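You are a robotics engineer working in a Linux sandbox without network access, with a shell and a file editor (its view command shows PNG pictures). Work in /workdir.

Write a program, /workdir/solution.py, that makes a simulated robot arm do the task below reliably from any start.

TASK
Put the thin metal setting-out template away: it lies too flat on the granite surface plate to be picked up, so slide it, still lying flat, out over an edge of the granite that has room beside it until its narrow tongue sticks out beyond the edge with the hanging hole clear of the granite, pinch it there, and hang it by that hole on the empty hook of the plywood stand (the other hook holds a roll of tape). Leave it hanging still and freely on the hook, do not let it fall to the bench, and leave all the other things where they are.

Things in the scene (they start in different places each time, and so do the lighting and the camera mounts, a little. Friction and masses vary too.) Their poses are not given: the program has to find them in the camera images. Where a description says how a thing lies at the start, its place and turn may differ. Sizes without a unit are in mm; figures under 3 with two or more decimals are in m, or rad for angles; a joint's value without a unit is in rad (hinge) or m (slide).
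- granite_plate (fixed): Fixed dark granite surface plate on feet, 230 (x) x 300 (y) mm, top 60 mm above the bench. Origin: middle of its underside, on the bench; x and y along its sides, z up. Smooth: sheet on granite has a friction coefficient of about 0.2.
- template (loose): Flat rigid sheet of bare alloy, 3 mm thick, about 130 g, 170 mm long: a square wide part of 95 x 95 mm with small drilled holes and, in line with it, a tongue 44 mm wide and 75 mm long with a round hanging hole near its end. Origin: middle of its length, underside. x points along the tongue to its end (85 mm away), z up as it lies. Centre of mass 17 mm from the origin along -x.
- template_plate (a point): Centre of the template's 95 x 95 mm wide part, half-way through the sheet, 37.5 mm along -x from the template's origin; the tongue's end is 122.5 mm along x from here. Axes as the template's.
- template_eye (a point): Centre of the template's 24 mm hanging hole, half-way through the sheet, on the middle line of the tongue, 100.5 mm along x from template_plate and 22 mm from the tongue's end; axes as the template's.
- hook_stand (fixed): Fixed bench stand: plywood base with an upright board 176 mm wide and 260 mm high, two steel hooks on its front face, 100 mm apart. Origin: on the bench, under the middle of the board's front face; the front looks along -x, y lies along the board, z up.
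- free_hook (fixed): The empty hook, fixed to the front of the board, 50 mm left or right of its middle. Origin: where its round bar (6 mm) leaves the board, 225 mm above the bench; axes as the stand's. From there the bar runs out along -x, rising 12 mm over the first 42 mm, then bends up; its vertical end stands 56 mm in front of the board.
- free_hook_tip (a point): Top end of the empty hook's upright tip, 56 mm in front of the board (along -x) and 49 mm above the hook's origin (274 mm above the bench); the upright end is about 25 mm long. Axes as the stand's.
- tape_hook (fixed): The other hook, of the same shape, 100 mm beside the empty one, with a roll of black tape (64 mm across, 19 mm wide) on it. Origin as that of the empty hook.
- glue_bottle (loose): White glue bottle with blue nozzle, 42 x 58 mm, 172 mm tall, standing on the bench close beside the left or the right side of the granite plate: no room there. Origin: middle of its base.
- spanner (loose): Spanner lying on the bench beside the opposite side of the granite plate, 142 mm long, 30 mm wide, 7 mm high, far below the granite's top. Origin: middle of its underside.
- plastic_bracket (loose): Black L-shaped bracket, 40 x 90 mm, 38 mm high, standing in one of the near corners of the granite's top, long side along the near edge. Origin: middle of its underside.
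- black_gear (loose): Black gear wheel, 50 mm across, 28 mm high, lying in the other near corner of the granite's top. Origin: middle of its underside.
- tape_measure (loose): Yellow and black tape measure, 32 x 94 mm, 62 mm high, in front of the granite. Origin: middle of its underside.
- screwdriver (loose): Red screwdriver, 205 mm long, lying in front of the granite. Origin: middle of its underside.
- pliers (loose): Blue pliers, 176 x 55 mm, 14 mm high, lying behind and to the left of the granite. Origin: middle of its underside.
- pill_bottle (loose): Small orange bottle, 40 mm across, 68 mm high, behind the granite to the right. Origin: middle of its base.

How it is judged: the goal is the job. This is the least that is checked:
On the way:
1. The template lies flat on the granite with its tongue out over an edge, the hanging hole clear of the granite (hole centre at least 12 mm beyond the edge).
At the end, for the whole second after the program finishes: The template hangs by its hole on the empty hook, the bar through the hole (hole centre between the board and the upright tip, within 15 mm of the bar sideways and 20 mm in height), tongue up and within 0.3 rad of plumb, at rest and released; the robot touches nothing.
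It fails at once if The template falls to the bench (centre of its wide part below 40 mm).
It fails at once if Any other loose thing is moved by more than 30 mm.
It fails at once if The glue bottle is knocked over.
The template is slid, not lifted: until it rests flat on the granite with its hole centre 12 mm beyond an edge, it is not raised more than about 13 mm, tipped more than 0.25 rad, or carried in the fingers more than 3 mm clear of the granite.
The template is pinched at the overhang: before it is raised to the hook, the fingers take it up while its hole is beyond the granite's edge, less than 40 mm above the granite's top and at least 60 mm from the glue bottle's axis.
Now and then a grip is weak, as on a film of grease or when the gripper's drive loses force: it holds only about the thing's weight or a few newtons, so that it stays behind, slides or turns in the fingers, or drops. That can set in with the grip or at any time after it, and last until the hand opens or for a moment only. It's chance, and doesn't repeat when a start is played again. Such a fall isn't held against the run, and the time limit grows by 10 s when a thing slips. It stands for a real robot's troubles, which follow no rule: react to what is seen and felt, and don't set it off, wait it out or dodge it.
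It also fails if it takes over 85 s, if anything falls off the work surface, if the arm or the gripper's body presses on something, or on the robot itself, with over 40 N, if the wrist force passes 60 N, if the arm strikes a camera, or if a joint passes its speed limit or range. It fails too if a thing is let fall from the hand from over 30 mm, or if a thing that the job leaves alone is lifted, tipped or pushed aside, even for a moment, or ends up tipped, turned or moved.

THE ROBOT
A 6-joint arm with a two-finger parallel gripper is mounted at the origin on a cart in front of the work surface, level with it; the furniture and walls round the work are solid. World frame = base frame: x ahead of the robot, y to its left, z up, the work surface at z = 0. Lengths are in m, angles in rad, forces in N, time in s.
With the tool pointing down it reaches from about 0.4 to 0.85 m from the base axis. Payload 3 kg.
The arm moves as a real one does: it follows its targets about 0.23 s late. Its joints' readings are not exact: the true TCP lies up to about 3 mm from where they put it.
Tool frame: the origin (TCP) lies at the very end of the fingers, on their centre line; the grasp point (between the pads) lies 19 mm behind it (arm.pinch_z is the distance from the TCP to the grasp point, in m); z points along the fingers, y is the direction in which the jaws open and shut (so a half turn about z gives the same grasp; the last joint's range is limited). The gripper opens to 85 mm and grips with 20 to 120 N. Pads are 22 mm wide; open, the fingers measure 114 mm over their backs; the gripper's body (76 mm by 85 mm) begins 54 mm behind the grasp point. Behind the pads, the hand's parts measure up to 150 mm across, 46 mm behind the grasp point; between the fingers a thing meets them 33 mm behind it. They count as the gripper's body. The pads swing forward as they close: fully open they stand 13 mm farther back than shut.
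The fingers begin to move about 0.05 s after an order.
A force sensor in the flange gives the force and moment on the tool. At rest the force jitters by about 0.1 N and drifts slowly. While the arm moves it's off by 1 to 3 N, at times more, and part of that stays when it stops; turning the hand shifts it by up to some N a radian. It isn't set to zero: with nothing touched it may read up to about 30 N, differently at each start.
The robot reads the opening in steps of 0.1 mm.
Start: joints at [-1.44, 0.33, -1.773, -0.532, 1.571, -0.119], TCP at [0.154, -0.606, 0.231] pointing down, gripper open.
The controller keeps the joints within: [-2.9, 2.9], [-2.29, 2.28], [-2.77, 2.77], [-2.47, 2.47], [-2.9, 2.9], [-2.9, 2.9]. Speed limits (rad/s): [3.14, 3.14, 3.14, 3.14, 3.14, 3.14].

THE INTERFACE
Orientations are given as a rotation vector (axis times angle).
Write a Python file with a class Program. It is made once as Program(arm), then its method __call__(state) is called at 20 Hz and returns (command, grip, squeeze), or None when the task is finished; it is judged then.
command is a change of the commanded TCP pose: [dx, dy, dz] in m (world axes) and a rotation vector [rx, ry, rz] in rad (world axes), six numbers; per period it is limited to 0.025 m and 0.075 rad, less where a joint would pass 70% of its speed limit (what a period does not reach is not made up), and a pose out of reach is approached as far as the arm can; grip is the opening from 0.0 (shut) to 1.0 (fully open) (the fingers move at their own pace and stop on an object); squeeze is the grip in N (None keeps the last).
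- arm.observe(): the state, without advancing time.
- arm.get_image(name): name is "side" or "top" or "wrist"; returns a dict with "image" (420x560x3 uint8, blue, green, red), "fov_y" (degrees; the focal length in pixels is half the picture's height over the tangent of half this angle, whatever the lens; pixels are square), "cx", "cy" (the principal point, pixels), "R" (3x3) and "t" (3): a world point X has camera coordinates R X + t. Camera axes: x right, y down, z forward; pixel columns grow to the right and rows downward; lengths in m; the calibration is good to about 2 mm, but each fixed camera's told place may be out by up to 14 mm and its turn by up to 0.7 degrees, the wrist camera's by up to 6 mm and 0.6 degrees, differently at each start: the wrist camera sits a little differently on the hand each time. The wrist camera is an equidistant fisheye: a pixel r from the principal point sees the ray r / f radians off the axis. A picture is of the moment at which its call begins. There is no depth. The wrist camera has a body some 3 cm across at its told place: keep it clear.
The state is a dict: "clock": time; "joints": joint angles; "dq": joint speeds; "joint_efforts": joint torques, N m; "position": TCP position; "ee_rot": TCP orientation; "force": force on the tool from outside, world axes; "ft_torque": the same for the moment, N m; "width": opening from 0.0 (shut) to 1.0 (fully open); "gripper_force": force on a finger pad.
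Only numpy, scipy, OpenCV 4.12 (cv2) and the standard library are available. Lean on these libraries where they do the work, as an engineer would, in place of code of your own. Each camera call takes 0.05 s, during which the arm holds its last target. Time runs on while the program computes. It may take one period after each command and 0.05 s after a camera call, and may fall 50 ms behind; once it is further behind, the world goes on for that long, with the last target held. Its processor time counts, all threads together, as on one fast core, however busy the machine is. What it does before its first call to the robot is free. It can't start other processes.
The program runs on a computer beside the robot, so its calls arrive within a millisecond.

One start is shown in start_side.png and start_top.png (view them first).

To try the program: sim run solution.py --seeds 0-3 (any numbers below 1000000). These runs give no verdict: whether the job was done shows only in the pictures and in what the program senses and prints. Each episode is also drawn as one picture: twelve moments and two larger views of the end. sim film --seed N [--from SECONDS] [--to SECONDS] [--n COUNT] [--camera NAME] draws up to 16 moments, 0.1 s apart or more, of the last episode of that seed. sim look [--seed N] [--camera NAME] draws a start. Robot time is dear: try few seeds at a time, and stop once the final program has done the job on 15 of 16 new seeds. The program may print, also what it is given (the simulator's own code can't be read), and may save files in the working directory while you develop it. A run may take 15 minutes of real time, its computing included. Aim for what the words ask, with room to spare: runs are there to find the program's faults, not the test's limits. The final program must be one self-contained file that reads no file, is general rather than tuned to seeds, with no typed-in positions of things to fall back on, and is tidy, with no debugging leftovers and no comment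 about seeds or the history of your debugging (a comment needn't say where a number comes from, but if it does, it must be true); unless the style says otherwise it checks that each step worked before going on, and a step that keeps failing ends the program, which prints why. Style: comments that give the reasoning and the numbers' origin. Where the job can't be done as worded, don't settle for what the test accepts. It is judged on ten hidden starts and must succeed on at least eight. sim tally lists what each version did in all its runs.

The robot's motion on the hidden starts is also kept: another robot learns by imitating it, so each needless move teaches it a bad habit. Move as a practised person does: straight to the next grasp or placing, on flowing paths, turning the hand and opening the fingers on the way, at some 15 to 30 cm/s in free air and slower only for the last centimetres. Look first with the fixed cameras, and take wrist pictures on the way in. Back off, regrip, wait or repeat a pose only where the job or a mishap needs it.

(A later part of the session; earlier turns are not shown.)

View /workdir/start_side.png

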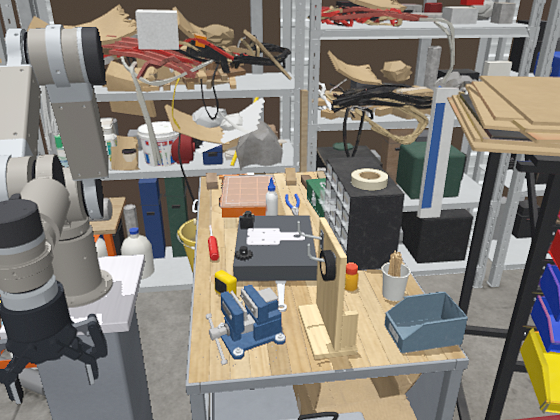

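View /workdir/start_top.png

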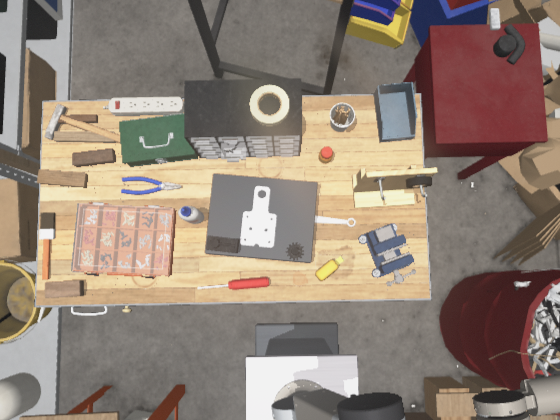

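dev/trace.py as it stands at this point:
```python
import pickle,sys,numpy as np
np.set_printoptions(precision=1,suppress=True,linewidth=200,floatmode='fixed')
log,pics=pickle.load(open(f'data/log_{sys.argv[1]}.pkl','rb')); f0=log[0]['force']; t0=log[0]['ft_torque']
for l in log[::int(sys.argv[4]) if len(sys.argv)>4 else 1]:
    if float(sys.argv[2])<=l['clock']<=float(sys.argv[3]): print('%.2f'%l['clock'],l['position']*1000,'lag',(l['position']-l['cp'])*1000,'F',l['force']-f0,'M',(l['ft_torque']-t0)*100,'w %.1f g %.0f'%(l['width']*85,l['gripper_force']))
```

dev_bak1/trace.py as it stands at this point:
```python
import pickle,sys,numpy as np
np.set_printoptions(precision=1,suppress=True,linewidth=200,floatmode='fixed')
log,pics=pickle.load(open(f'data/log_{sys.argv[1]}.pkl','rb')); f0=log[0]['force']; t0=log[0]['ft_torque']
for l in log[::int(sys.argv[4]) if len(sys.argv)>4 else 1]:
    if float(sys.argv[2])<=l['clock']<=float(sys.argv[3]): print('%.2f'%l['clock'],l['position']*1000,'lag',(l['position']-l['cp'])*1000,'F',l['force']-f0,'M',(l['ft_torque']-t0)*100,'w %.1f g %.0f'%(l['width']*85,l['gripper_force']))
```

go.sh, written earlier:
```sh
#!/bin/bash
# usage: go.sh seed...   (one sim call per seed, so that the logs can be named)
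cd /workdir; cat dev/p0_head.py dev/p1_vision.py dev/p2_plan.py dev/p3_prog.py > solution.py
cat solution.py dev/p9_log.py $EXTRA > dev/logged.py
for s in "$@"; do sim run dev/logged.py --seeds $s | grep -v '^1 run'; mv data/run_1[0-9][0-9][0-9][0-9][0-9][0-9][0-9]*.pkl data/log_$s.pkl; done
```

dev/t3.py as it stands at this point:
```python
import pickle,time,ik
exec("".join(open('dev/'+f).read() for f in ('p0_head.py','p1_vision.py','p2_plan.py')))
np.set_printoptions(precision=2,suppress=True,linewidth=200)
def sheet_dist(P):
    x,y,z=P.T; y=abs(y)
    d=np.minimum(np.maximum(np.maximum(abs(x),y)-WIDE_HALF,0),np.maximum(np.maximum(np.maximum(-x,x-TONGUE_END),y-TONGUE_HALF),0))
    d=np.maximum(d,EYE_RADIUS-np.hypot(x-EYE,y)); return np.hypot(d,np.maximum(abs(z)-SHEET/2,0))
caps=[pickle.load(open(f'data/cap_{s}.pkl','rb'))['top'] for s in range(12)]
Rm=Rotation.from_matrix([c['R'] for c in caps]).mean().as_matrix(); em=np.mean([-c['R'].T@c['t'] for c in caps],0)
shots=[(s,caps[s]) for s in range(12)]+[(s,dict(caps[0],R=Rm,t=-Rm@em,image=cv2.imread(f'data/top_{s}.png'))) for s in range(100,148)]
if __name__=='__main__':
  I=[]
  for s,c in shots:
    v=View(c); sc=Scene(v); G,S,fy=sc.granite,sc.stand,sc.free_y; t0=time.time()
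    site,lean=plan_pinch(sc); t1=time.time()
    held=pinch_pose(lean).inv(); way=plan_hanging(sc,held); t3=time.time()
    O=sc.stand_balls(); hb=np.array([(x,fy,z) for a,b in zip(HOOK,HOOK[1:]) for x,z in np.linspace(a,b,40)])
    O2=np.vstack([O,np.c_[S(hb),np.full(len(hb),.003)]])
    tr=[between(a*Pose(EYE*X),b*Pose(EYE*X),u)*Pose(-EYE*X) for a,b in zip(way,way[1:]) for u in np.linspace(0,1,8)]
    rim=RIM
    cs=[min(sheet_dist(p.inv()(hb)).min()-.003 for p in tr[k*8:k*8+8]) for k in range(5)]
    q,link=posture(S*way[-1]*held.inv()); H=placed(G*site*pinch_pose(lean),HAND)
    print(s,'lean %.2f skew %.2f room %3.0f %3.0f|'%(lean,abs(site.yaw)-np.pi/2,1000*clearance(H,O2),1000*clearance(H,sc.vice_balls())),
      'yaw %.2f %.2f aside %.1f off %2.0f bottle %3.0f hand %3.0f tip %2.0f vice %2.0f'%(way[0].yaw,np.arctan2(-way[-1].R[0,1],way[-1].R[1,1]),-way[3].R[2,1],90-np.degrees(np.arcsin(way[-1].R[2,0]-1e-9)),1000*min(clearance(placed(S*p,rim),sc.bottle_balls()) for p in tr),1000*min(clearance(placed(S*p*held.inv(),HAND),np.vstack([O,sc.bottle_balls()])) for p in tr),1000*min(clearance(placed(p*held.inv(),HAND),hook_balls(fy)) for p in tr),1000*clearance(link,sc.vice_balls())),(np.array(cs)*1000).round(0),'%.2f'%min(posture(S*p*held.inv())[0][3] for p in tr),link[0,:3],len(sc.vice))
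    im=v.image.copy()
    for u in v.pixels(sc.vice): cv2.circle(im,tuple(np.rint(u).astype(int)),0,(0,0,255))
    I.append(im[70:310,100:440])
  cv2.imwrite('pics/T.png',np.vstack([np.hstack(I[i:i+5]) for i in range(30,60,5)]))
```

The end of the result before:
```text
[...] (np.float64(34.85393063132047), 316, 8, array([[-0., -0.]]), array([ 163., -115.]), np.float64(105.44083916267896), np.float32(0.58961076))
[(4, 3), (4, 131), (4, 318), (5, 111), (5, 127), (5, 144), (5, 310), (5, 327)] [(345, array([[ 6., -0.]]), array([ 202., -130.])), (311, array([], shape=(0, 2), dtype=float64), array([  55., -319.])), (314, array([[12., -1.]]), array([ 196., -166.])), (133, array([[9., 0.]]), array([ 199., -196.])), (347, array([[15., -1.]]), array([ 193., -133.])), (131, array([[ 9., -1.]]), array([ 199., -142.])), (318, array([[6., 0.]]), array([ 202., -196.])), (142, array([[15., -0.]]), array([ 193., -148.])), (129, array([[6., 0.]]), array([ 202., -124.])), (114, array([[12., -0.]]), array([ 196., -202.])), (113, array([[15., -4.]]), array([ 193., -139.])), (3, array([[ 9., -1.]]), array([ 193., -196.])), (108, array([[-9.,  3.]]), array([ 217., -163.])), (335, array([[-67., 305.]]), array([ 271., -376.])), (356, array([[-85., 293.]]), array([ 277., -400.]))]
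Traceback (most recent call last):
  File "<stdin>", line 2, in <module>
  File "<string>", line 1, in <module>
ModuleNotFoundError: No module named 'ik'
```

```bash
cd /workdir && cat > dev/t15.py <<'EOF'
exec(open('dev/t3.py').read().split("if __name__")[0])
o=[]
for s,c in shots:
    v=View(c); G=find_granite(v); plan,pl=v.plan(G*Pose((.11,-.16,.068)),.1,.12,.003); red=box_mean(np.log(plan[...,2]/plan[...,1]),.03,.03,.003); o.append((np.percentile(red,80),red.max()))
print(np.min(o,0),np.max(o,0))
EOF
OMP_NUM_THREADS=1 python3 dev/t15.py
cat > dev/inj.py <<'EOF'

_Logged = Program
class Program(_Logged):
    """Development only: a false alarm above the hook, then a drop half-way down the hook."""
    alarm = True; t0 = None; n = 8
    def __call__(s, st):
        p = s.p
        if s.alarm and p.move.gap == 0 and p.move.watch and st['position'][2] > .25 and np.linalg.norm(st['position'] - p.entry().p) < .008:
            s.alarm = False
            def boo(): raise Mishap('injected alarm')
            p.move.watch = boo
        r = _Logged.__call__(s, st)
        if s.t0 is None and getattr(p.move.watch, '__name__', '') == 'guide': s.t0 = st['clock']
        if r and s.t0 is not None and st['clock'] - s.t0 >= .65 and s.n > 0:
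            s.n -= 1; print('inject', st['clock']); return r[0], max(r[1], 46 / 85), r[2]
        return r
EOF
EXTRA=dev/inj.py bash dev/go.sh 353 | grep -v "held.* 0\.[6-9]"; bash dev/go.sh 306 | grep -v "held.* 0\.[7-9]"
```

```text
[0.09 0.4 ] [0.17 0.71]
seed 353: ran (24.19 s, 0.09 s of it while the program computed)
  peaks (forces smoothed over 0.04 s; joint_speed as a share of its limit): {'wrist_N': 27.81, 'joint_speed': 0.41}
  printed:
    0.00 pad [-4.8 -1.6 -3.8] 0.98
    3.04 granite [-0.4 -8.3  0.2 -1.1] 1.00
    3.04 granite [-0.  -0.   0.  -0.1] 1.00
    3.04 template [-0.8  0.6  0.3 -1.4] 1.00
    3.49 template [0.7 0.5 1.4 0.4] 0.96
    5.54 template [ 0.9  1.4 -2.   0. ] 0.75
    6.49 template [ 1.7 -0.4 19.6  0. ] 0.76
    7.24 template [ 0.8 -1.4 26.   0. ] 0.84
    8.19 template [-0.4 -1.4 25.4  0. ] 0.73
    8.89 template [ -0.6  -1.8 -22.    0. ] 0.74
    12.24 stand [ 0.   5.5  1.6 -2.3] 0.87
    12.64 hooks [0.1 0.1 1.4 0.4] 0.96
    At 13.0 s injected alarm.
    16.14 template [ 0.  -0.5  1.   0. ] 0.64
    18.89 stand [-0.1 -0.1 -1.8 -0.4] 0.92
    19.29 hooks [0.1 0.1 2.1 0.5] 0.96
    inject 20.8417
    inject 20.8917
    inject 20.9417
    inject 20.9917
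    inject 21.0417
    inject 21.0917
    inject 21.1417
    inject 21.1917
    22.24 template [ 15.5   7.8 -22.1  -1.1  21.6  -9.8] 0.59
    22.39 template [ 15.5   7.3 -23.   -1.1  24.2  -9.3] 0.64
    22.54 template [ 14.6  -1.  -11.6  -0.9   0.3 -15.3] 0.83
    22.69 template [ 14.6  -0.9 -10.9  -0.9   0.5 -16.1] 0.83
    22.84 template [ 14.6  -0.9 -11.   -0.9   0.8 -15.6] 0.83
    The template hangs still on the hook.
    lean 0.58 side -1
seed 353 drawn, picture: /workdir/pics/film_34_353.png
seed 306: ran (19.62 s, 0.12 s of it while the program computed)
  peaks (forces smoothed over 0.04 s; joint_speed as a share of its limit): {'wrist_N': 22.08, 'joint_speed': 0.4}
  printed:
    0.00 pad [-1.5  2.8 -0.7] 0.96
    3.02 granite [-5.1 -9.8 -6.7 -0.8] 1.00
    3.02 granite [-0.  -0.   0.  -0.1] 1.00
    3.02 template [-1.2  0.5  2.1 -1. ] 1.00
    3.48 template [0.2 0.4 1.1 0. ] 0.99
    5.78 template [-0.1  0.2 -1.   0. ] 0.83
    6.67 template [-0.   0.   9.2  0. ] 0.85
    7.42 template [-0.1  0.1 13.5  0. ] 0.77
    8.38 template [-0.1  0.2 11.4  0. ] 0.76
    8.82 template [ -1.7  -1.2 -25.6   0. ] 0.80
    At 10.2 s the grip is weak.
    10.47 template [-1.  -0.3 -5.8  0. ] 0.66
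    13.88 stand [ 0.2  0.1 -5.6 -1. ] 0.79
    14.32 hooks [-0.3  0.1  5.7 -0.9] 0.75
    14.57 held [-0.1  0.3 -1.4 -0.   1. ] 0.68
    17.52 template [ 15.9  -0.2  -1.5   0.5 -16.7  30.3] 0.72
    17.68 template [ 16.   -0.2  -1.1   0.8 -17.7  -2.3] 0.71
    17.82 template [ 15.9  -0.2  -1.    0.7 -16.4   4.8] 0.72
    17.98 template [ 16.   -0.2  -1.2   0.5 -15.4  21.1] 0.71
    18.12 template [ 16.   -0.3  -1.1   0.4 -15.   22.9] 0.71
    18.27 template [ 16.   -0.2  -1.    0.4 -15.8  22.8] 0.71
    The template hangs still on the hook.
    lean 0.06 side -1
seed 306 drawn, picture: /workdir/pics/film_35_306.png
```

```bash
cd /workdir && sim film --seed 353 --from 13 --to 23 --n 16 --camera side; OMP_NUM_THREADS=1 python3 dev/t10.py 306 .06 3 | cut -c1-130;  python3 dev/trace.py 306 9.7 10.4 1 | cut -c1-140
```

View /workdir/pics/film_34_353.png

View /workdir/pics/film_35_306.png

```text
picture: /workdir/pics/part_1_353.png
0.75 held [-0.7 -0.2 -2.5]
14.72 hole [-59.3   1.8 290.0] sent [-59.0   1.5 283.3] tilt 0.49 bar in hole [-6.4 -2.5] clear 14.3 F [-2.9 -1.0 -3.4] q-sent [  
14.93 hole [-57.3   0.4 287.9] sent [-59.1   1.5 276.7] tilt 0.49 bar in hole [-7.0 -0.7] clear 11.8 F [-2.9 -1.1 -2.6] q-sent [ -
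15.07 hole [-56.6  -0.0 285.6] sent [-59.1   1.6 265.4] tilt 0.50 bar in hole [-6.4 -0.1] clear 9.9 F [-2.8 -1.7 -2.6] q-sent [ -0
15.28 hole [-58.1   0.8 274.4] sent [-58.6   1.5 257.6] tilt 0.49 bar in hole [ 0.1 -1.2] clear 8.0 F [-3.4 -0.8 -2.3] q-sent [  6
15.43 hole [-58.2   0.9 265.5] sent [-57.4   0.9 250.6] tilt 0.50 bar in hole [ 2.2 -1.4] clear 4.8 F [-3.1 -1.1 -1.6] q-sent [  1
15.57 hole [-57.0   0.6 257.7] sent [-55.1   0.7 245.2] tilt 0.55 bar in hole [ 1.1 -0.8] clear 5.6 F [-3.0 -1.3 -1.8] q-sent [  2
15.72 hole [-54.7  -0.3 251.1] sent [-48.7  -1.1 245.2] tilt 0.63 bar in hole [-1.6  0.5] clear 6.7 F [-2.8 -1.1 -3.4] q-sent [  2
15.88 hole [-50.7  -1.3 247.2] sent [-44.9  -0.7 241.1] tilt 0.72 bar in hole [-1.9  1.6] clear 6.0 F [-3.5 -0.8 -2.9] q-sent [  2
16.02 hole [-47.6  -1.0 242.2] sent [-40.4  -0.5 237.8] tilt 0.81 bar in hole [-0.2  1.1] clear 7.6 F [-3.6 -0.6 -3.0] q-sent [  1
16.18 hole [-43.0  -1.2 239.4] sent [-35.9  -0.1 234.8] tilt 0.91 bar in hole [-1.0  1.4] clear 7.1 F [-3.4 -1.5 -2.9] q-sent [  1
16.32 hole [-38.5  -1.1 236.7] sent [-33.4  -0.0 231.2] tilt 1.01 bar in hole [-0.6  1.2] clear 6.8 F [-3.4 -1.2 -3.5] q-sent [   
16.48 hole [-35.6  -0.4 232.9] sent [-32.3  -0.0 229.0] tilt 1.08 bar in hole [2.2 0.3] clear 6.2 F [-3.3 -1.8 -4.4] q-sent [  1.5
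16.62 hole [-34.1   0.1 229.7] sent [-32.3  -0.0 229.0] tilt 1.11 bar in hole [ 4.9 -0.6] clear 3.6 F [-3.2 -1.4 -3.9] q-sent [ -0
9.72 [ 563.4 -173.6   50.0] lag [ 0.3 -0.2  2.0] F [ 0.3 -1.3 -0.1] M [-15.7   6.1  -5.5] w 62.0 g 0
9.78 [ 563.4 -173.6   49.5] lag [ 0.2 -0.2  1.5] F [ 0.4 -0.6  0.3] M [-15.0   4.3  -5.7] w 56.2 g 0
9.82 [ 563.3 -173.6   49.2] lag [ 0.2 -0.2  1.2] F [ 0.9 -1.1  0.2] M [-17.5   2.8  -4.8] w 48.9 g 0
9.88 [ 563.3 -173.6   49.0] lag [ 0.2 -0.2 -0.5] F [ 0.1 -1.5  2.1] M [-8.3 28.5 -2.6] w 41.9 g 51
9.93 [ 563.4 -173.7   49.0] lag [ 0.3 -0.3 -8.2] F [ 0.2 -0.6  2.9] M [-1.8 27.5 -1.7] w 41.8 g 50
10.03 [ 563.4 -173.7   49.0] lag [  0.3  -0.3 -14.4] F [ 0.4 -0.6  2.5] M [-1.9 24.4 -3.1] w 41.8 g 50
10.07 [ 563.4 -173.7   49.0] lag [  0.2  -0.3 -22.2] F [ 1.1 -1.1 -0.3] M [-20.4  -4.5  -5.0] w 41.8 g 51
10.12 [ 563.4 -173.8   49.6] lag [  0.3  -0.4 -30.8] F [ 1.1 -1.3 -1.0] M [-19.5   0.1  -5.5] w 42.0 g 43
10.18 [ 563.0 -173.6   52.0] lag [ -0.1  -0.1 -14.2] F [ 1.6 -0.3 -2.5] M [-16.4   3.6  -6.3] w 43.3 g 12
10.22 [ 562.4 -173.3   56.2] lag [ -0.6   0.2 -10.0] F [ 0.4  0.1 -2.0] M [-16.0   5.5  -6.1] w 43.4 g 10
10.28 [ 562.1 -173.1   61.2] lag [-0.9  0.3 -5.0] F [ 0.7 -0.1  1.7] M [-15.7   6.9  -5.3] w 49.3 g 0
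10.32 [ 562.2 -173.2   64.0] lag [-0.9  0.3 -2.2] F [ 0.6 -0.7  0.0] M [-15.2   7.5  -5.4] w 56.5 g 0
10.38 [ 562.2 -173.2   65.2] lag [-0.8  0.3 -1.0] F [ 0.4 -0.1 -0.1] M [-15.2   7.2  -3.1] w 61.7 g 0
```

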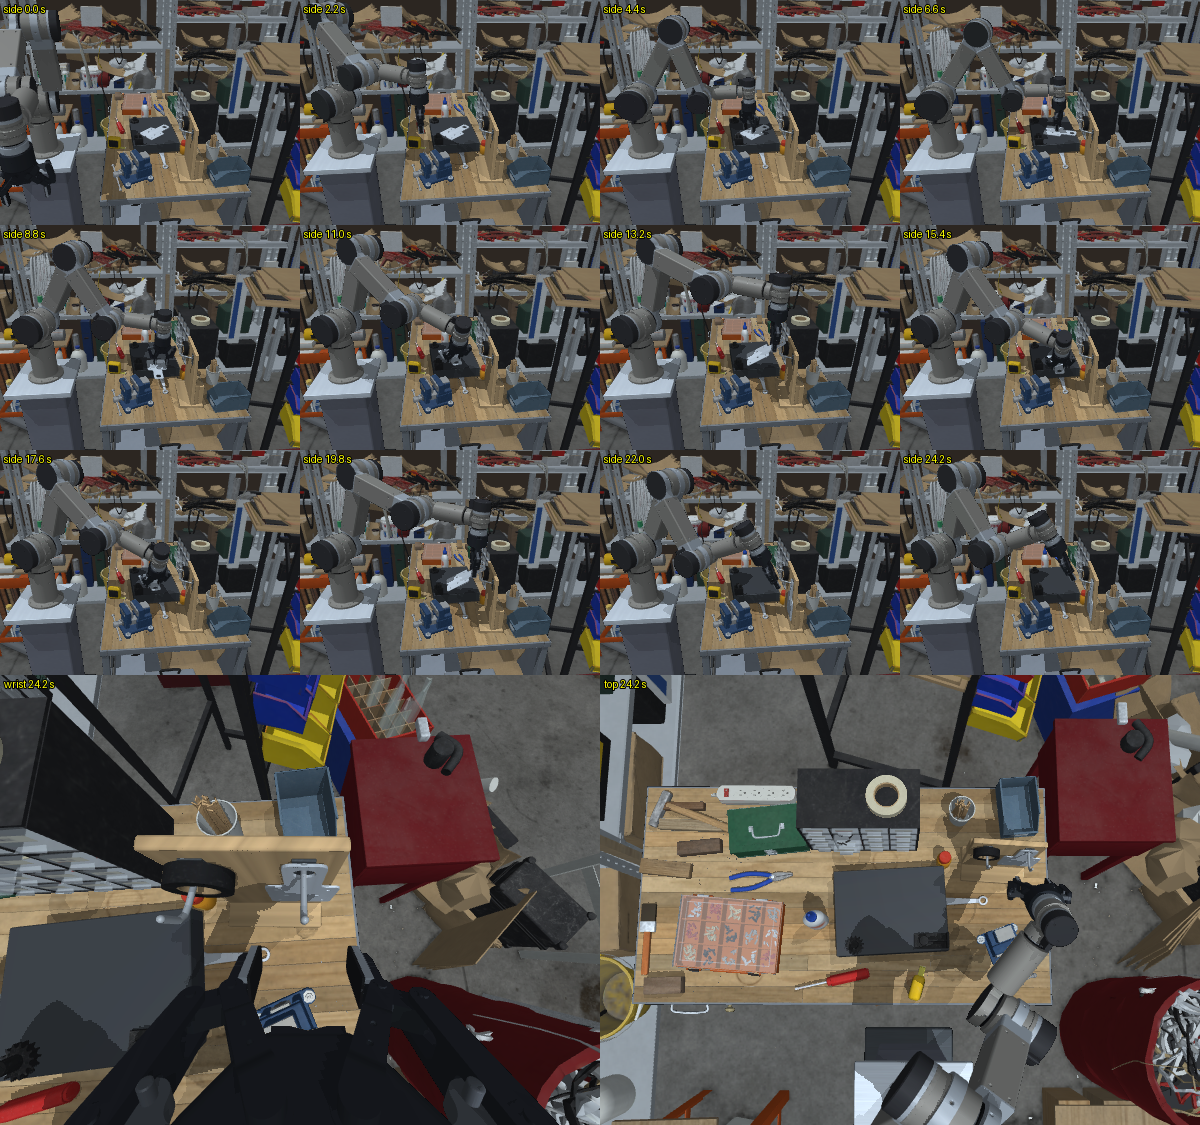

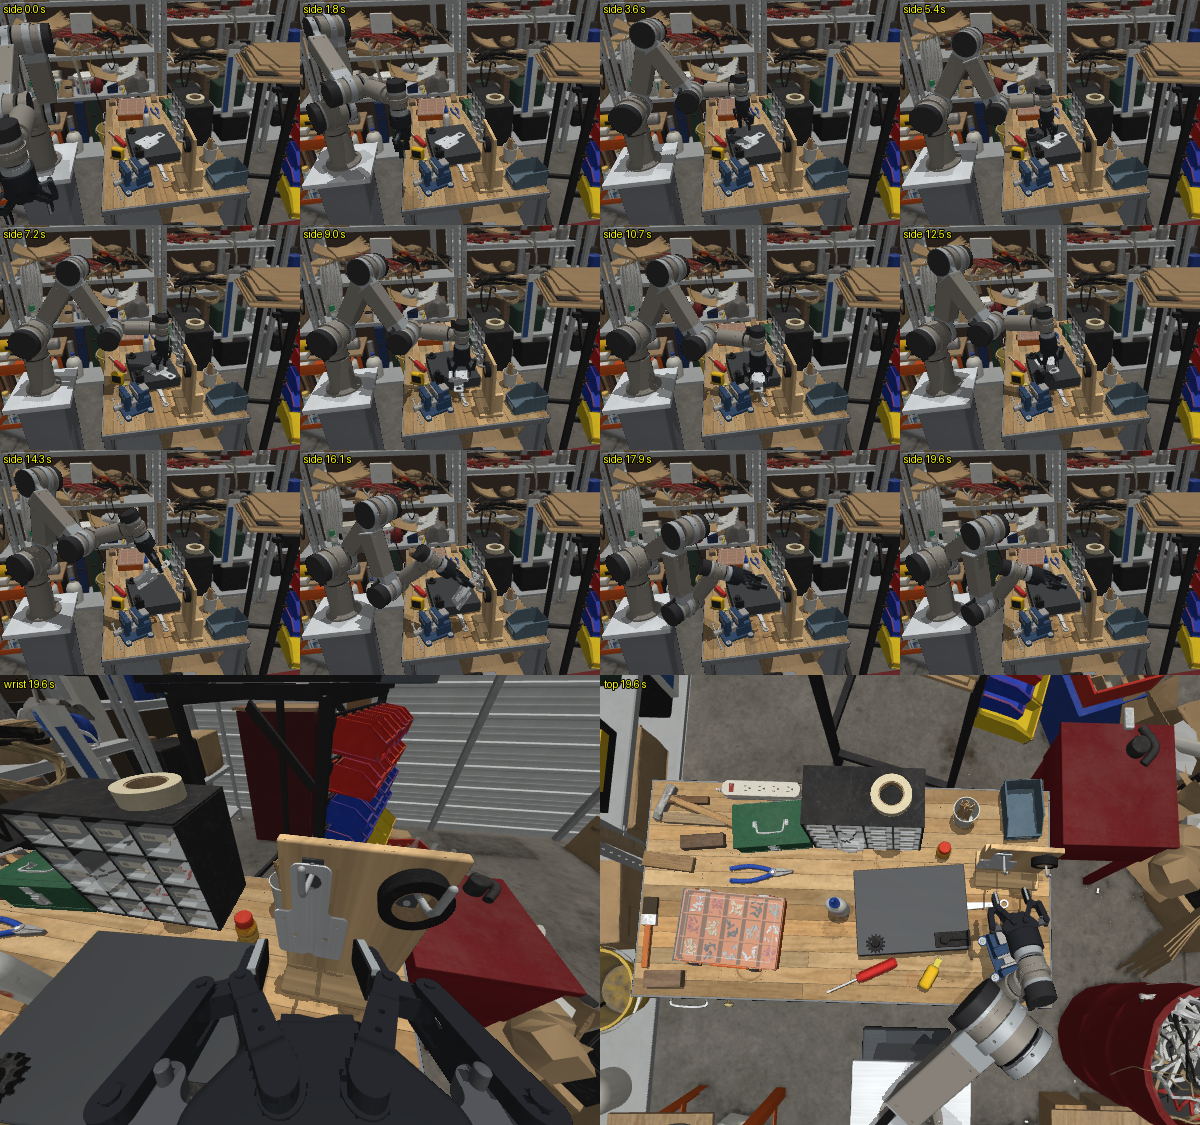

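```bash
cd /workdir && cat > dev/t16.py <<'EOF'
exec(open('dev/t3.py').read().split("if __name__")[0])
shots+=[(s,dict(caps[0],R=Rm,t=-Rm@em,image=cv2.imread(f'data/top_{s}.png'))) for s in range(300,360)]
R=[]
for s,c in shots:
    sc=Scene(View(c)); site,lean=plan_pinch(sc); held=pinch_pose(lean).inv(); way=plan_hanging(sc,held)
    tr=[sc.stand*between(a,b,u) for a,b in pairwise(way) for u in np.linspace(0,1,6)]
    back=[tr[-1]*held.inv()*Pose(-d*Z) for d in np.linspace(0,.06,7)]
    R.append((round(1000*min(clearance(placed(p,RIM),sc.stand_balls()) for p in tr)),s,round(-way[3].R[2,1],2),round(1000*min(clearance(placed(h,HAND),np.vstack([sc.stand_balls(),sc.bottle_balls()])) for h in back)),round(min(posture(h)[0][3] for h in back),2),round(1000*min(clearance(posture(h)[1],np.vstack([sc.vice_balls(),sc.bottle_balls()])) for h in back)),round(1000*min(posture(h)[1][0,2]-.055 for h in back)),round(min(posture(h)[0][2] for h in back),2)))
print(sorted(R)[:8])
for k in (3,4,5,6,7): print(k,[(r[k],r[1]) for r in sorted(R,key=lambda r:r[k])[:6]])
EOF
OMP_NUM_THREADS=1 python3 dev/t16.py | sed 's/np.float64//g'; cat dev/p3_prog.py
```

```text
[(17, 100, (0.28), 13, (-2.34), 40, 89, (-2.2)), (17, 349, (0.28), 13, (-2.37), 54, 93, (-2.28)), (18, 138, (0.26), 20, (-2.42), 38, 81, (-2.18)), (18, 328, (0.26), 20, (-2.38), 40, 79, (-2.11)), (19, 121, (-0.0), 25, (-2.18), 21, 100, (-2.12)), (19, 306, (-0.0), 24, (-2.42), 53, 93, (-2.3)), (19, 354, (-0.0), 25, (-2.01), 21, 106, (-2.03)), (20, 2, (-0.0), 23, (-1.93), 27, 121, (-1.98))]
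3 [(13, 0), (13, 5), (13, 10), (13, 100), (13, 101), (13, 104)]
4 [((-2.48), 135), ((-2.47), 131), ((-2.46), 11), ((-2.46), 108), ((-2.46), 128), ((-2.46), 320)]
5 [(18, 104), (18, 122), (18, 322), (19, 127), (19, 304), (19, 305)]
6 [(49, 347), (61, 309), (68, 307), (69, 355), (70, 3), (72, 135)]
7 [((-2.43), 4), ((-2.41), 336), ((-2.39), 343), ((-2.38), 134), ((-2.36), 118), ((-2.34), 0)]


# ======================================================================================
# Motion
# ======================================================================================

PERIOD = 0.05
PLAY = 0.0098           # measured: after reversing, a joint sticks until its target is this far on
REVERSAL = np.array([2, 0.3, 0.3, 0.3, 2, 2]) / 1000    # joints 2 to 4 set the pressing force
PRESS_FORCE = 15.0      # well above the force sensor's error, well below the 60 N limit


class Mover:
    """Drives the hand along chained straight moves; its generators yield once per period.

    The target is the mean of the last 0.3 s of the path, which rounds the corners and
    softens starts and stops, so that one move flows into the next.
    """

    def __init__(self, arm):
        self.arm = arm
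        self.state = arm.observe()
        self.sent = self.aim = self.hand
        self.trail = deque([self.sent] * 6, maxlen=6)
        self.gap, self.squeeze = OPENING, None
        self.mount = np.zeros(3)
        self.forces = deque([self.state["force"]], maxlen=4)
        self.zero = self.state["force"]
        self.heading, self.farthest = np.ones(6), self.state["joints"]
        self.slack = np.zeros(6)
        self.allow_for_play(False)
        self.period_missed, self.looked = False, 0.0
        self.watch = None

    @property
    def hand(self):
        return Pose(self.state["position"], turn(self.state["ee_rot"]))

    @property
    def width(self):
        return self.state["width"] * OPENING

    @property
    def clock(self):
        return self.state["clock"]

    def update(self, state):
        self.state = state
        self.forces.append(state["force"])

    def tare(self):
        self.zero = np.mean(self.forces, axis=0)

    def felt(self):
        return self.state["force"] - self.zero

    def bumped(self):
        """A quick rise in force, twice what free moves were measured to give (2.4 N).

        The zero creeps along, as turning the hand shifts it.
        """
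        self.zero = self.zero + 0.08 * self.felt()
        return np.linalg.norm(self.felt()) > 4.8

    def look(self):
        """A wrist picture. It takes up a period, in which no second one is taken."""
        if not self.period_missed:
            self.state = self.arm.observe()
            self.period_missed, self.looked = True, self.clock
            self.view = View(self.arm.get_image("wrist"), True, self.hand.R @ self.mount)
        return self.view

    def allow_for_play(self, on, pressing=False):
        """The arm trims its joints' play itself, but only when slow and touching nothing."""
        self.settled_slack = self.slack if on else None
        self.pressing, self.trim, self.offset = pressing, np.zeros(6), np.zeros(3)

    def regulate_pressure(self):
        """Hold the pressing force with whichever joint can do so without reversing."""
        excess = self.felt()[2] - PRESS_FORCE
        rise = 1e-5 * np.clip(excess - np.clip(excess, -2, 2), -20, 20)     # at about 10 N/mm
        for joint, lever in ((2, 0.39), (1, -0.55), (3, -LINK)):    # hand's rise per radian
            if rise * lever * self.heading[joint] > 0:
                self.trim[joint] += rise / lever
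                break

    def command(self):
        R = Rotation.from_matrix([pose.R for pose in self.trail]).mean().as_matrix()
        target = Pose(np.mean([pose.p for pose in self.trail], axis=0) + self.offset, R)
        q = posture(target)[0]
        self.slack = np.clip(self.slack + q - posture(self.aim)[0], -PLAY / 2, PLAY / 2)
        self.aim = target
        onward = (q - self.farthest) * self.heading
        turned_back = onward < -REVERSAL
        self.heading = np.where(turned_back, -self.heading, self.heading)
        self.farthest = np.where((onward > 0) | turned_back, q, self.farthest)
        if self.pressing:
            self.regulate_pressure()
        if self.settled_slack is not None:
            target = hand_at(q + self.trim + PLAY / 2 * self.heading - self.settled_slack)
        # Stay inside the controller's limits per period, since it drops what exceeds them.
        step, twist = target.p - self.sent.p, rotvec(target.R @ self.sent.R.T)
        share = 1 / max(1, np.linalg.norm(step) / 0.024, np.linalg.norm(twist) / 0.072,
                        np.abs(q - posture(self.sent)[0]).max() / 0.1)
        self.sent = between(self.sent, target, share)
        return np.r_[step, twist] * share, self.gap / OPENING, self.squeeze

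    def tick(self, pose):
        self.trail.append(pose)
        if self.period_missed:      # a picture took this period: go straight on to the next
            self.period_missed = False
            return
        yield
        if self.watch:
            self.watch()

    def go(self, goal, speed, spin=1.2, until=None):
        """Move to a pose. Returns True if it was cut short by `until`."""
        start = self.trail[-1]
        duration = max(np.linalg.norm(goal.p - start.p) / speed,
                       np.linalg.norm(rotvec(goal.R @ start.R.T)) / spin)
        n = max(1, round(duration / PERIOD))
        for k in range(1, n + 1):
            yield from self.tick(between(start, goal, k / n))
            if until and until():
                return True
        return False

    def hold(self, duration, until=None):
        for _ in range(round(duration / PERIOD)):
            if until and until():
                return
            yield from self.tick(self.trail[-1])

    def arrive(self, within, until=None):
        """Let the hand catch up with its target. Returns True if cut short by `until`."""
        for _ in range(round(0.8 / PERIOD)):
            if np.linalg.norm(self.hand.p - self.trail[-1].p) < within:
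                break
            yield from self.tick(self.trail[-1])
            if until and until():
                return True
        return False

    def halt(self, run_on=0.0):
        """Stop where the hand is, or that share of the way to the target it is following."""
        self.allow_for_play(False)
        stop = between(self.hand, self.sent, run_on)
        self.trail.extend(stop.moved(0) for _ in range(self.trail.maxlen))


# ======================================================================================
# The job
# ======================================================================================

FREE_AIR = 0.27         # m/s
SQUEEZE = 50.0          # N: ample for the sheet's 0.07 N m about the pinch
ATTEMPTS = 6


class Mishap(Exception):
    """A step went wrong in a way that finding the template and taking it again may mend."""


class Program:
    def __init__(self, arm):
        self.arm = arm
        self.move = Mover(arm)
        self.steps = self.job()

    def __call__(self, state):
        self.move.update(state)
        try:
            next(self.steps)
        except StopIteration:
            print("The template hangs still on the hook.")
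            return None
        except Failure as failure:
            print("Stopped:", failure)
            return None
        return self.move.command()

    def job(self):
        yield from self.persist(self.survey)
        yield from self.fly_in()
        for _ in range(ATTEMPTS):
            try:
                if not self.overhangs():
                    yield from self.slide()
                yield from self.pinch()
                yield from self.carry()
                yield from self.thread()
                yield from self.release()
                return
            except Mishap as mishap:
                print(f"At {self.move.clock:.1f} s {mishap}.")
                yield from self.recover()
        raise Failure(f"the template is not on the hook after {ATTEMPTS} attempts")

    # ---- Looking and feeling ----

    def persist(self, looking):
        """Do a step that only looks, with up to two fresh pictures should it fail."""
        for tries_left in (2, 1, 0):
            try:
                return looking()
            except (Failure, Mishap):
                if not tries_left:
                    raise
            yield from self.move.hold(0.15)

    def survey(self):
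        """Calibrate the wrist camera on the fingers, and find everything from the top camera."""
        move = self.move
        mount, support = mount_error(move.look(), move.hand)
        if support > 0.6:
            move.mount = mount
        top = View(self.arm.get_image("top"))
        self.scene = Scene(top)
        self.search_granite(top)
        self.site, self.lean = plan_pinch(self.scene)
        self.plan_slide()

    def search_granite(self, view):
        self.template = need(find_template(view, self.scene.granite),
                             "the template is not to be seen lying flat on the granite")

    def refine_survey(self):
        """The top camera's told place is out by centimetres: correct it from the wrist."""
        view, granite = self.move.look(), self.scene.granite
        for shift, twist in ((0.03, 0.05), (0.005, 0.02)):
            granite, support = fit_flat([view], granite_outline, granite, shift, twist, 0.002)
        if support < 0.45:
            raise Failure("the wrist camera does not find the granite's edges")
        self.template = self.scene.correct(granite) * self.template
        if not self.see_lying(0.008, 0.06, 0.003):
            raise Failure("the wrist camera does not find the template")
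        self.site, self.lean = plan_pinch(self.scene)

    def plan_slide(self):
        to_granite = self.scene.granite.inv()
        start = to_granite * self.template
        self.bend = 1 if self.site.yaw > start.yaw else -1
        self.slide_way = plan_slide(start, self.slide_end(), placed(to_granite, self.scene.pills))

    def slide_end(self):
        """Aim past the site by what the joints' play was measured to leave the sheet behind."""
        return self.site * flat(0.003, self.bend * 0.003, 0, self.bend * 0.012)

    def see_lying(self, shift, twist, height=0.0):
        """Update the template's place on the granite; False if it is not where it is expected."""
        template, support = fit_flat([self.move.look()], template_outline, self.template,
                                     shift, twist, height)
        if support > 0.5:
            self.template = template
        return support > 0.5

    def see_hooks(self):
        stand, support = fit_flat([self.move.look()], partial(hooks_outline, self.scene.free_y),
                                  self.scene.stand, 0.005, 0.02, 0.0015)
        if support < 0.4:
            raise Mishap("the wrist camera did not find the hook")
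        self.scene.stand = stand

    def overhangs(self):
        """Whether the tongue sticks out over the free edge with room for the hand round it."""
        scene = self.scene
        beyond = (scene.granite.inv() * self.template)(FINGERS)[:, 1] * np.sign(self.site.p[1])
        planned = min(pinch_room(scene, scene.granite * self.site, self.lean), ROOM)
        return (beyond.min() > GRANITE_HALF[1] + 0.002
                and pinch_room(scene, self.template, self.lean) > planned - 0.008)

    def see_held(self):
        """Update the template's place in the fingers, and check that it has not slipped."""
        view, hand, held = self.move.look(), self.move.hand, self.held
        pivot = held(PINCH_AT * X)

        def place(q):
            shifted = Pose(pivot + (q[0], q[3], q[1]), turn((0, q[2], q[4])))
            return shifted * Pose(-pivot) * held

        q, support = fit([view], held_outline, lambda q: hand * place(q),
                         (0.004, 0.004, 0.2, 0.002, 0.02))
        # One or two poor pictures may be the background's doing.
        self.unseen = 0 if support > 0.45 else self.unseen + 1
        if not self.unseen:
            self.held = place(q)
        # A small slip is allowed for, unless the droop would bring the hook's tip to the palm.
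        moved = pinch_pose(self.lean) * self.held
        if (self.unseen > 2 or np.linalg.norm(moved(PINCH_AT * X) - PINCH_AT * X) > 0.008
                or np.linalg.norm(rotvec(moved.R)) > min(0.2, MAX_LEAN + 0.12 - self.lean)):
            raise Mishap("the template has moved in the fingers")

    def fingers_empty(self):
        return self.move.width < 2 * TONGUE_HALF - 0.006

    def met_or_lost(self):
        return self.move.bumped() or self.fingers_empty()

    def watch_grip(self):
        move = self.move
        if self.fingers_empty():
            raise Mishap("the fingers are empty")
        if move.state["gripper_force"] < 0.4 * SQUEEZE:
            raise Mishap("the grip is weak")
        if move.clock - move.looked > 0.22:
            self.see_held()

    # ---- Sliding ----

    def fly_in(self):
        """Straight to above the template, correcting the top camera's view on the way down."""
        move = self.move
        move.gap = PRESS_GAP + 2 * PRESS_ROOM
        above = (self.template * press_pose(self.bend, PRESS_ROOM)).moved(0.14 * Z)
        back = move.hand.p - above.p
        yield from move.go(above.moved(0.08 * back / np.linalg.norm(back)), FREE_AIR)
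        yield from move.go(above * Pose((-0.01, 0, 0.04)), 0.22)
        yield from self.persist(self.refine_survey)

    def land(self):
        """Glide down on to the sheet until the fingertip bears on it; returns the hold on it.

        The shallow forward slope has the joints already running the way the slide goes,
        and the arm's lag leaves the target about 2 mm low, which makes the pressing force.
        """
        move = self.move
        move.gap = PRESS_GAP + 2 * PRESS_ROOM
        landing = press_pose(self.bend, PRESS_ROOM)

        ahead, start = plan_landing(self.scene.granite.inv() * self.template, self.bend)

        def glide(height):
            return self.template * landing.moved((ahead - GLIDE * height, 0, height))

        yield from move.go(glide(start).moved(0.02 * Z), 0.18)
        if not self.see_lying(0.007, 0.05, 0.003):
            raise Mishap("the template is not where it was seen")
        yield from move.go(glide(start), 0.10)
        yield from move.go(glide(0.0035), 0.04)
        move.tare()
        if not (yield from move.go(glide(-0.006), 0.02, until=lambda: move.felt()[2] > 3)):
            raise Mishap("the fingers did not meet the template where it was seen")
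        self.template.p[2] = move.hand.p[2] - landing.p[2]
        return press_pose(self.bend).moved((self.template.inv()(move.hand.p) - landing.p) * X)

    def slide(self):
        move, granite = self.move, self.scene.granite
        grasp = yield from self.land()
        level, depth = self.template.p[2], move.aim.p[2]
        for pose in move.trail:
            pose.p[2] = depth
        move.allow_for_play(True, pressing=True)
        move.gap = PRESS_GAP        # brings the steering finger against the edge

        def check_that_it_follows():
            guess = move.hand * grasp.inv()
            self.template = flat(*guess.p[:2], level, guess.yaw)
            if not (self.see_lying(0.008, 0.2)
                    and np.linalg.norm(guess(EYE * X) - self.template(EYE * X)) < 0.008):
                raise Mishap("the template did not follow the fingers")

        for k, pose in enumerate(self.slide_way + [self.slide_end()]):
            goal = granite * pose * grasp
            yield from move.go(Pose((*goal.p[:2], depth), goal.R), 0.09, 0.9)
            if k % 3 == 2:
                check_that_it_follows()
        yield from move.hold(0.45)      # the arm's lag, and the rounding of the path's end
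        check_that_it_follows()
        if not self.overhangs():
            raise Mishap("the tongue has ended up without room for the fingers")
        move.pressing = False
        yield from move.go(move.trail[-1].moved(0.025 * Z), 0.12)

    # ---- Pinching and hanging ----

    def astride(self):
        """Whether the fingers stand round the tongue, or over it ready to go down."""
        x, y, z = self.move.hand.p - (self.template * pinch_pose(self.lean)).p
        return np.hypot(x, y) < 0.006 and z < 0.04

    def pinch(self):
        move = self.move
        if not self.astride():
            yield from move.go((self.template * pinch_pose(self.lean)).moved(0.03 * Z), 0.18)
            if not (self.see_lying(0.008, 0.08) and self.overhangs()):
                raise Mishap("the template is not where it was left")
        move.allow_for_play(False)
        move.gap = PINCH_GAP        # only now: opening on the sheet would drag it
        self.pinch_place = self.template * pinch_pose(self.lean)
        move.tare()
        if ((yield from move.go(self.pinch_place, 0.08, until=move.bumped))
                or (yield from move.arrive(0.003, until=move.bumped))):
            raise Mishap("the fingers met something on their way round the tongue")
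        move.gap, move.squeeze = 0.0, SQUEEZE
        yield from move.hold(0.5, lambda: move.state["gripper_force"] > 0.8 * SQUEEZE)
        self.held, self.unseen, self.route = move.hand.inv() * self.template, 0, []
        move.watch = self.watch_grip

    def entry(self, share=0.0):
        """The hand with the hole above the tip, or a share of the way back along the approach."""
        stand = self.scene.stand
        return (stand * self.way[0] * self.held.inv()).moved(share * stand.R @ (-0.06, 0.04, 0.02))

    def carry(self):
        """Lift the template and bring its hole over the hook's tip, from the front left."""
        move, scene = self.move, self.scene
        self.way = plan_hanging(scene, self.held)
        lifted = self.pinch_place.moved(0.065 * Z)      # clear of the bracket before turning
        self.route = [lifted, plan_carry(scene, lifted, self.entry(1), self.held), self.entry(1)]
        for goal, speed in zip(self.route, (0.18, 0.24, 0.24)):
            yield from move.go(goal, speed, 1.1)
        # One camera measures both the hole and the hook, so its own errors cancel.
        yield from move.go(self.entry(0.55), 0.10)
        stand, support = fit_flat([move.look()], partial(stand_outline, scene.free_y), scene.stand,
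                                  0.012, 0.05, 0.002)
        if support > 0.4:
            scene.stand = stand
        yield from move.go(self.entry(), 0.10)
        yield from self.persist(self.see_hooks)
        yield from move.go(self.entry(), 0.05)
        yield from move.arrive(0.005)

    def thread(self):
        """Lower the hole over the tip and along the bar, tilting the sheet upright."""
        move, scene = self.move, self.scene
        track = np.vstack([np.linspace(a(EYE * X), b(EYE * X), 50) for a, b in pairwise(self.way)])

        def hole():
            return (scene.stand.inv() * move.hand * self.held)(EYE * X)

        def guide():
            """The arm's lag takes the hole some 4 mm off its track: steer it back in 0.5 s."""
            miss = track - hole()
            move.offset += 0.1 * scene.stand.R @ miss[np.argmin(np.linalg.norm(miss, axis=1))]

        move.tare()
        move.allow_for_play(True)
        k, touches = 1, 0
        while k < len(self.way):
            if k > 1:
                move.watch = guide      # from here on the hook would catch it, should it slip
            goal = scene.stand * self.way[k] * self.held.inv()
            if not (yield from move.go(goal, 0.06, 0.65, until=self.met_or_lost)):
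                k += 1
                continue
            move.halt()
            move.watch, touches = None, touches + 1
            if self.fingers_empty() or k == len(self.way) - 1:
                return                  # it has dropped on to the hook, or rests on the bar
            if hole()[2] > HOOK[3, 1] - 0.004:
                raise Mishap("the hole missed the hook's tip")
            if touches > ATTEMPTS:
                raise Failure("the template jams on the hook")
            # The bar touches the hole's rim: give way to it.
            away = 0.003 * move.felt() / np.linalg.norm(move.felt())
            scene.stand = scene.stand.moved(away)
            yield from move.go(move.trail[-1].moved(away), 0.06)
            yield from move.hold(0.4)
        move.watch = None
        move.allow_for_play(False)
        if (yield from move.arrive(0.002, until=move.bumped)):
            move.halt()

    def release(self):
        """Let go, draw back, and watch the sheet slide down the bar and come to rest."""
        move, scene = self.move, self.scene
        move.gap = PINCH_GAP
        yield from move.hold(0.15)
        yield from move.go(move.trail[-1] * Pose(-0.06 * Z), 0.15)
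        yield from move.arrive(0.015)

        def place(q):
            x = -0.018 + q[0]
            return scene.stand * on_hook(scene.free_y + q[3], x, hanging_height(x) + q[1],
                                         np.pi / 2 + q[2], q[4], q[5])

        # Three pictures 0.15 s apart span nearly half a swing of this pendulum (0.7 s).
        centres, unseen, deadline = deque(maxlen=3), 0, move.clock + 30
        while move.clock < deadline:
            q, support = fit([move.look()], template_outline, place,
                             (0.018, 0.008, 0.15, 0.003, 0.2, 0.05))
            if support > 0.5:
                centres.append(place(q).p)
                unseen = 0
            else:
                centres.clear()
                unseen += 1
            if len(centres) == 3 and np.ptp(centres, axis=0).max() < 0.0007:
                return
            if unseen > 20:
                raise Mishap("the template is not to be seen on the hook")
            yield from move.hold(0.15)
        raise Failure("the template keeps swinging on the hook")

    # ---- Mishaps ----

    def recover(self):
        """End with the hand open and clear, and the template found lying on the granite."""
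        move = self.move
        gripping, move.watch = move.gap == 0, None
        move.halt(0.5 if gripping else 0.0)
        # Within 20 mm of the pinch the sheet may still lie on the granite, and pushing its
        # tongue down again would tip it off: just open.
        if gripping and not self.fingers_empty() and move.hand.p[2] > self.pinch_place.p[2] + 0.02:
            yield from self.put_back()
        if gripping:
            move.gap = PINCH_GAP
            yield from move.hold(0.3)
        near = np.linalg.norm(move.hand.p - self.template.p) < 0.16
        seen = near and self.see_lying(0.012, 0.15)
        if seen and gripping and self.overhangs() and self.astride():
            return
        here = move.trail[-1]
        yield from move.go(here.moved(max(0, GRANITE_TOP + 0.025 - here.p[2]) * Z), 0.12)
        if not seen:
            yield from self.find_again()
        self.plan_slide()

    def put_back(self):
        """Return the way it came, 60 mm higher as the sheet may droop, and lay it down."""
        move, place, here = self.move, self.pinch_place, self.move.trail[-1]
        way = [pose.moved(0.06 * Z) for pose in reversed(self.route)
               if np.linalg.norm(pose.p - place.p) + 0.03 < np.linalg.norm(here.p - place.p)]
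        if way:
            way = [here.moved(0.03 * Z), *way, place.moved(0.07 * Z)]
        for goal in way + [place.moved(0.03 * Z)]:
            if (yield from move.go(goal, 0.2, until=self.fingers_empty)):
                return move.halt(0.5)
        move.tare()

        def down():
            """A drooping sheet lands end first and turns flat in the fingers, at about 4 N."""
            return move.felt()[2] > 10 or self.fingers_empty()

        # It may have slid down the pads, so the hand stops short of where it took it.
        if ((yield from move.go(place.moved(0.005 * Z), 0.05, until=down))
                or (yield from move.arrive(0.003, until=down))):
            move.halt()

    def find_again(self):
        """Look for the template from above the granite."""
        move = self.move
        lookout = self.scene.granite * Pose((-0.07, 0, BOTTLE_TOP + 0.06), DOWN)
        yield from move.go(lookout, 0.2)
        yield from move.arrive(0.02)
        yield from self.persist(lambda: self.search_granite(move.look()))
```

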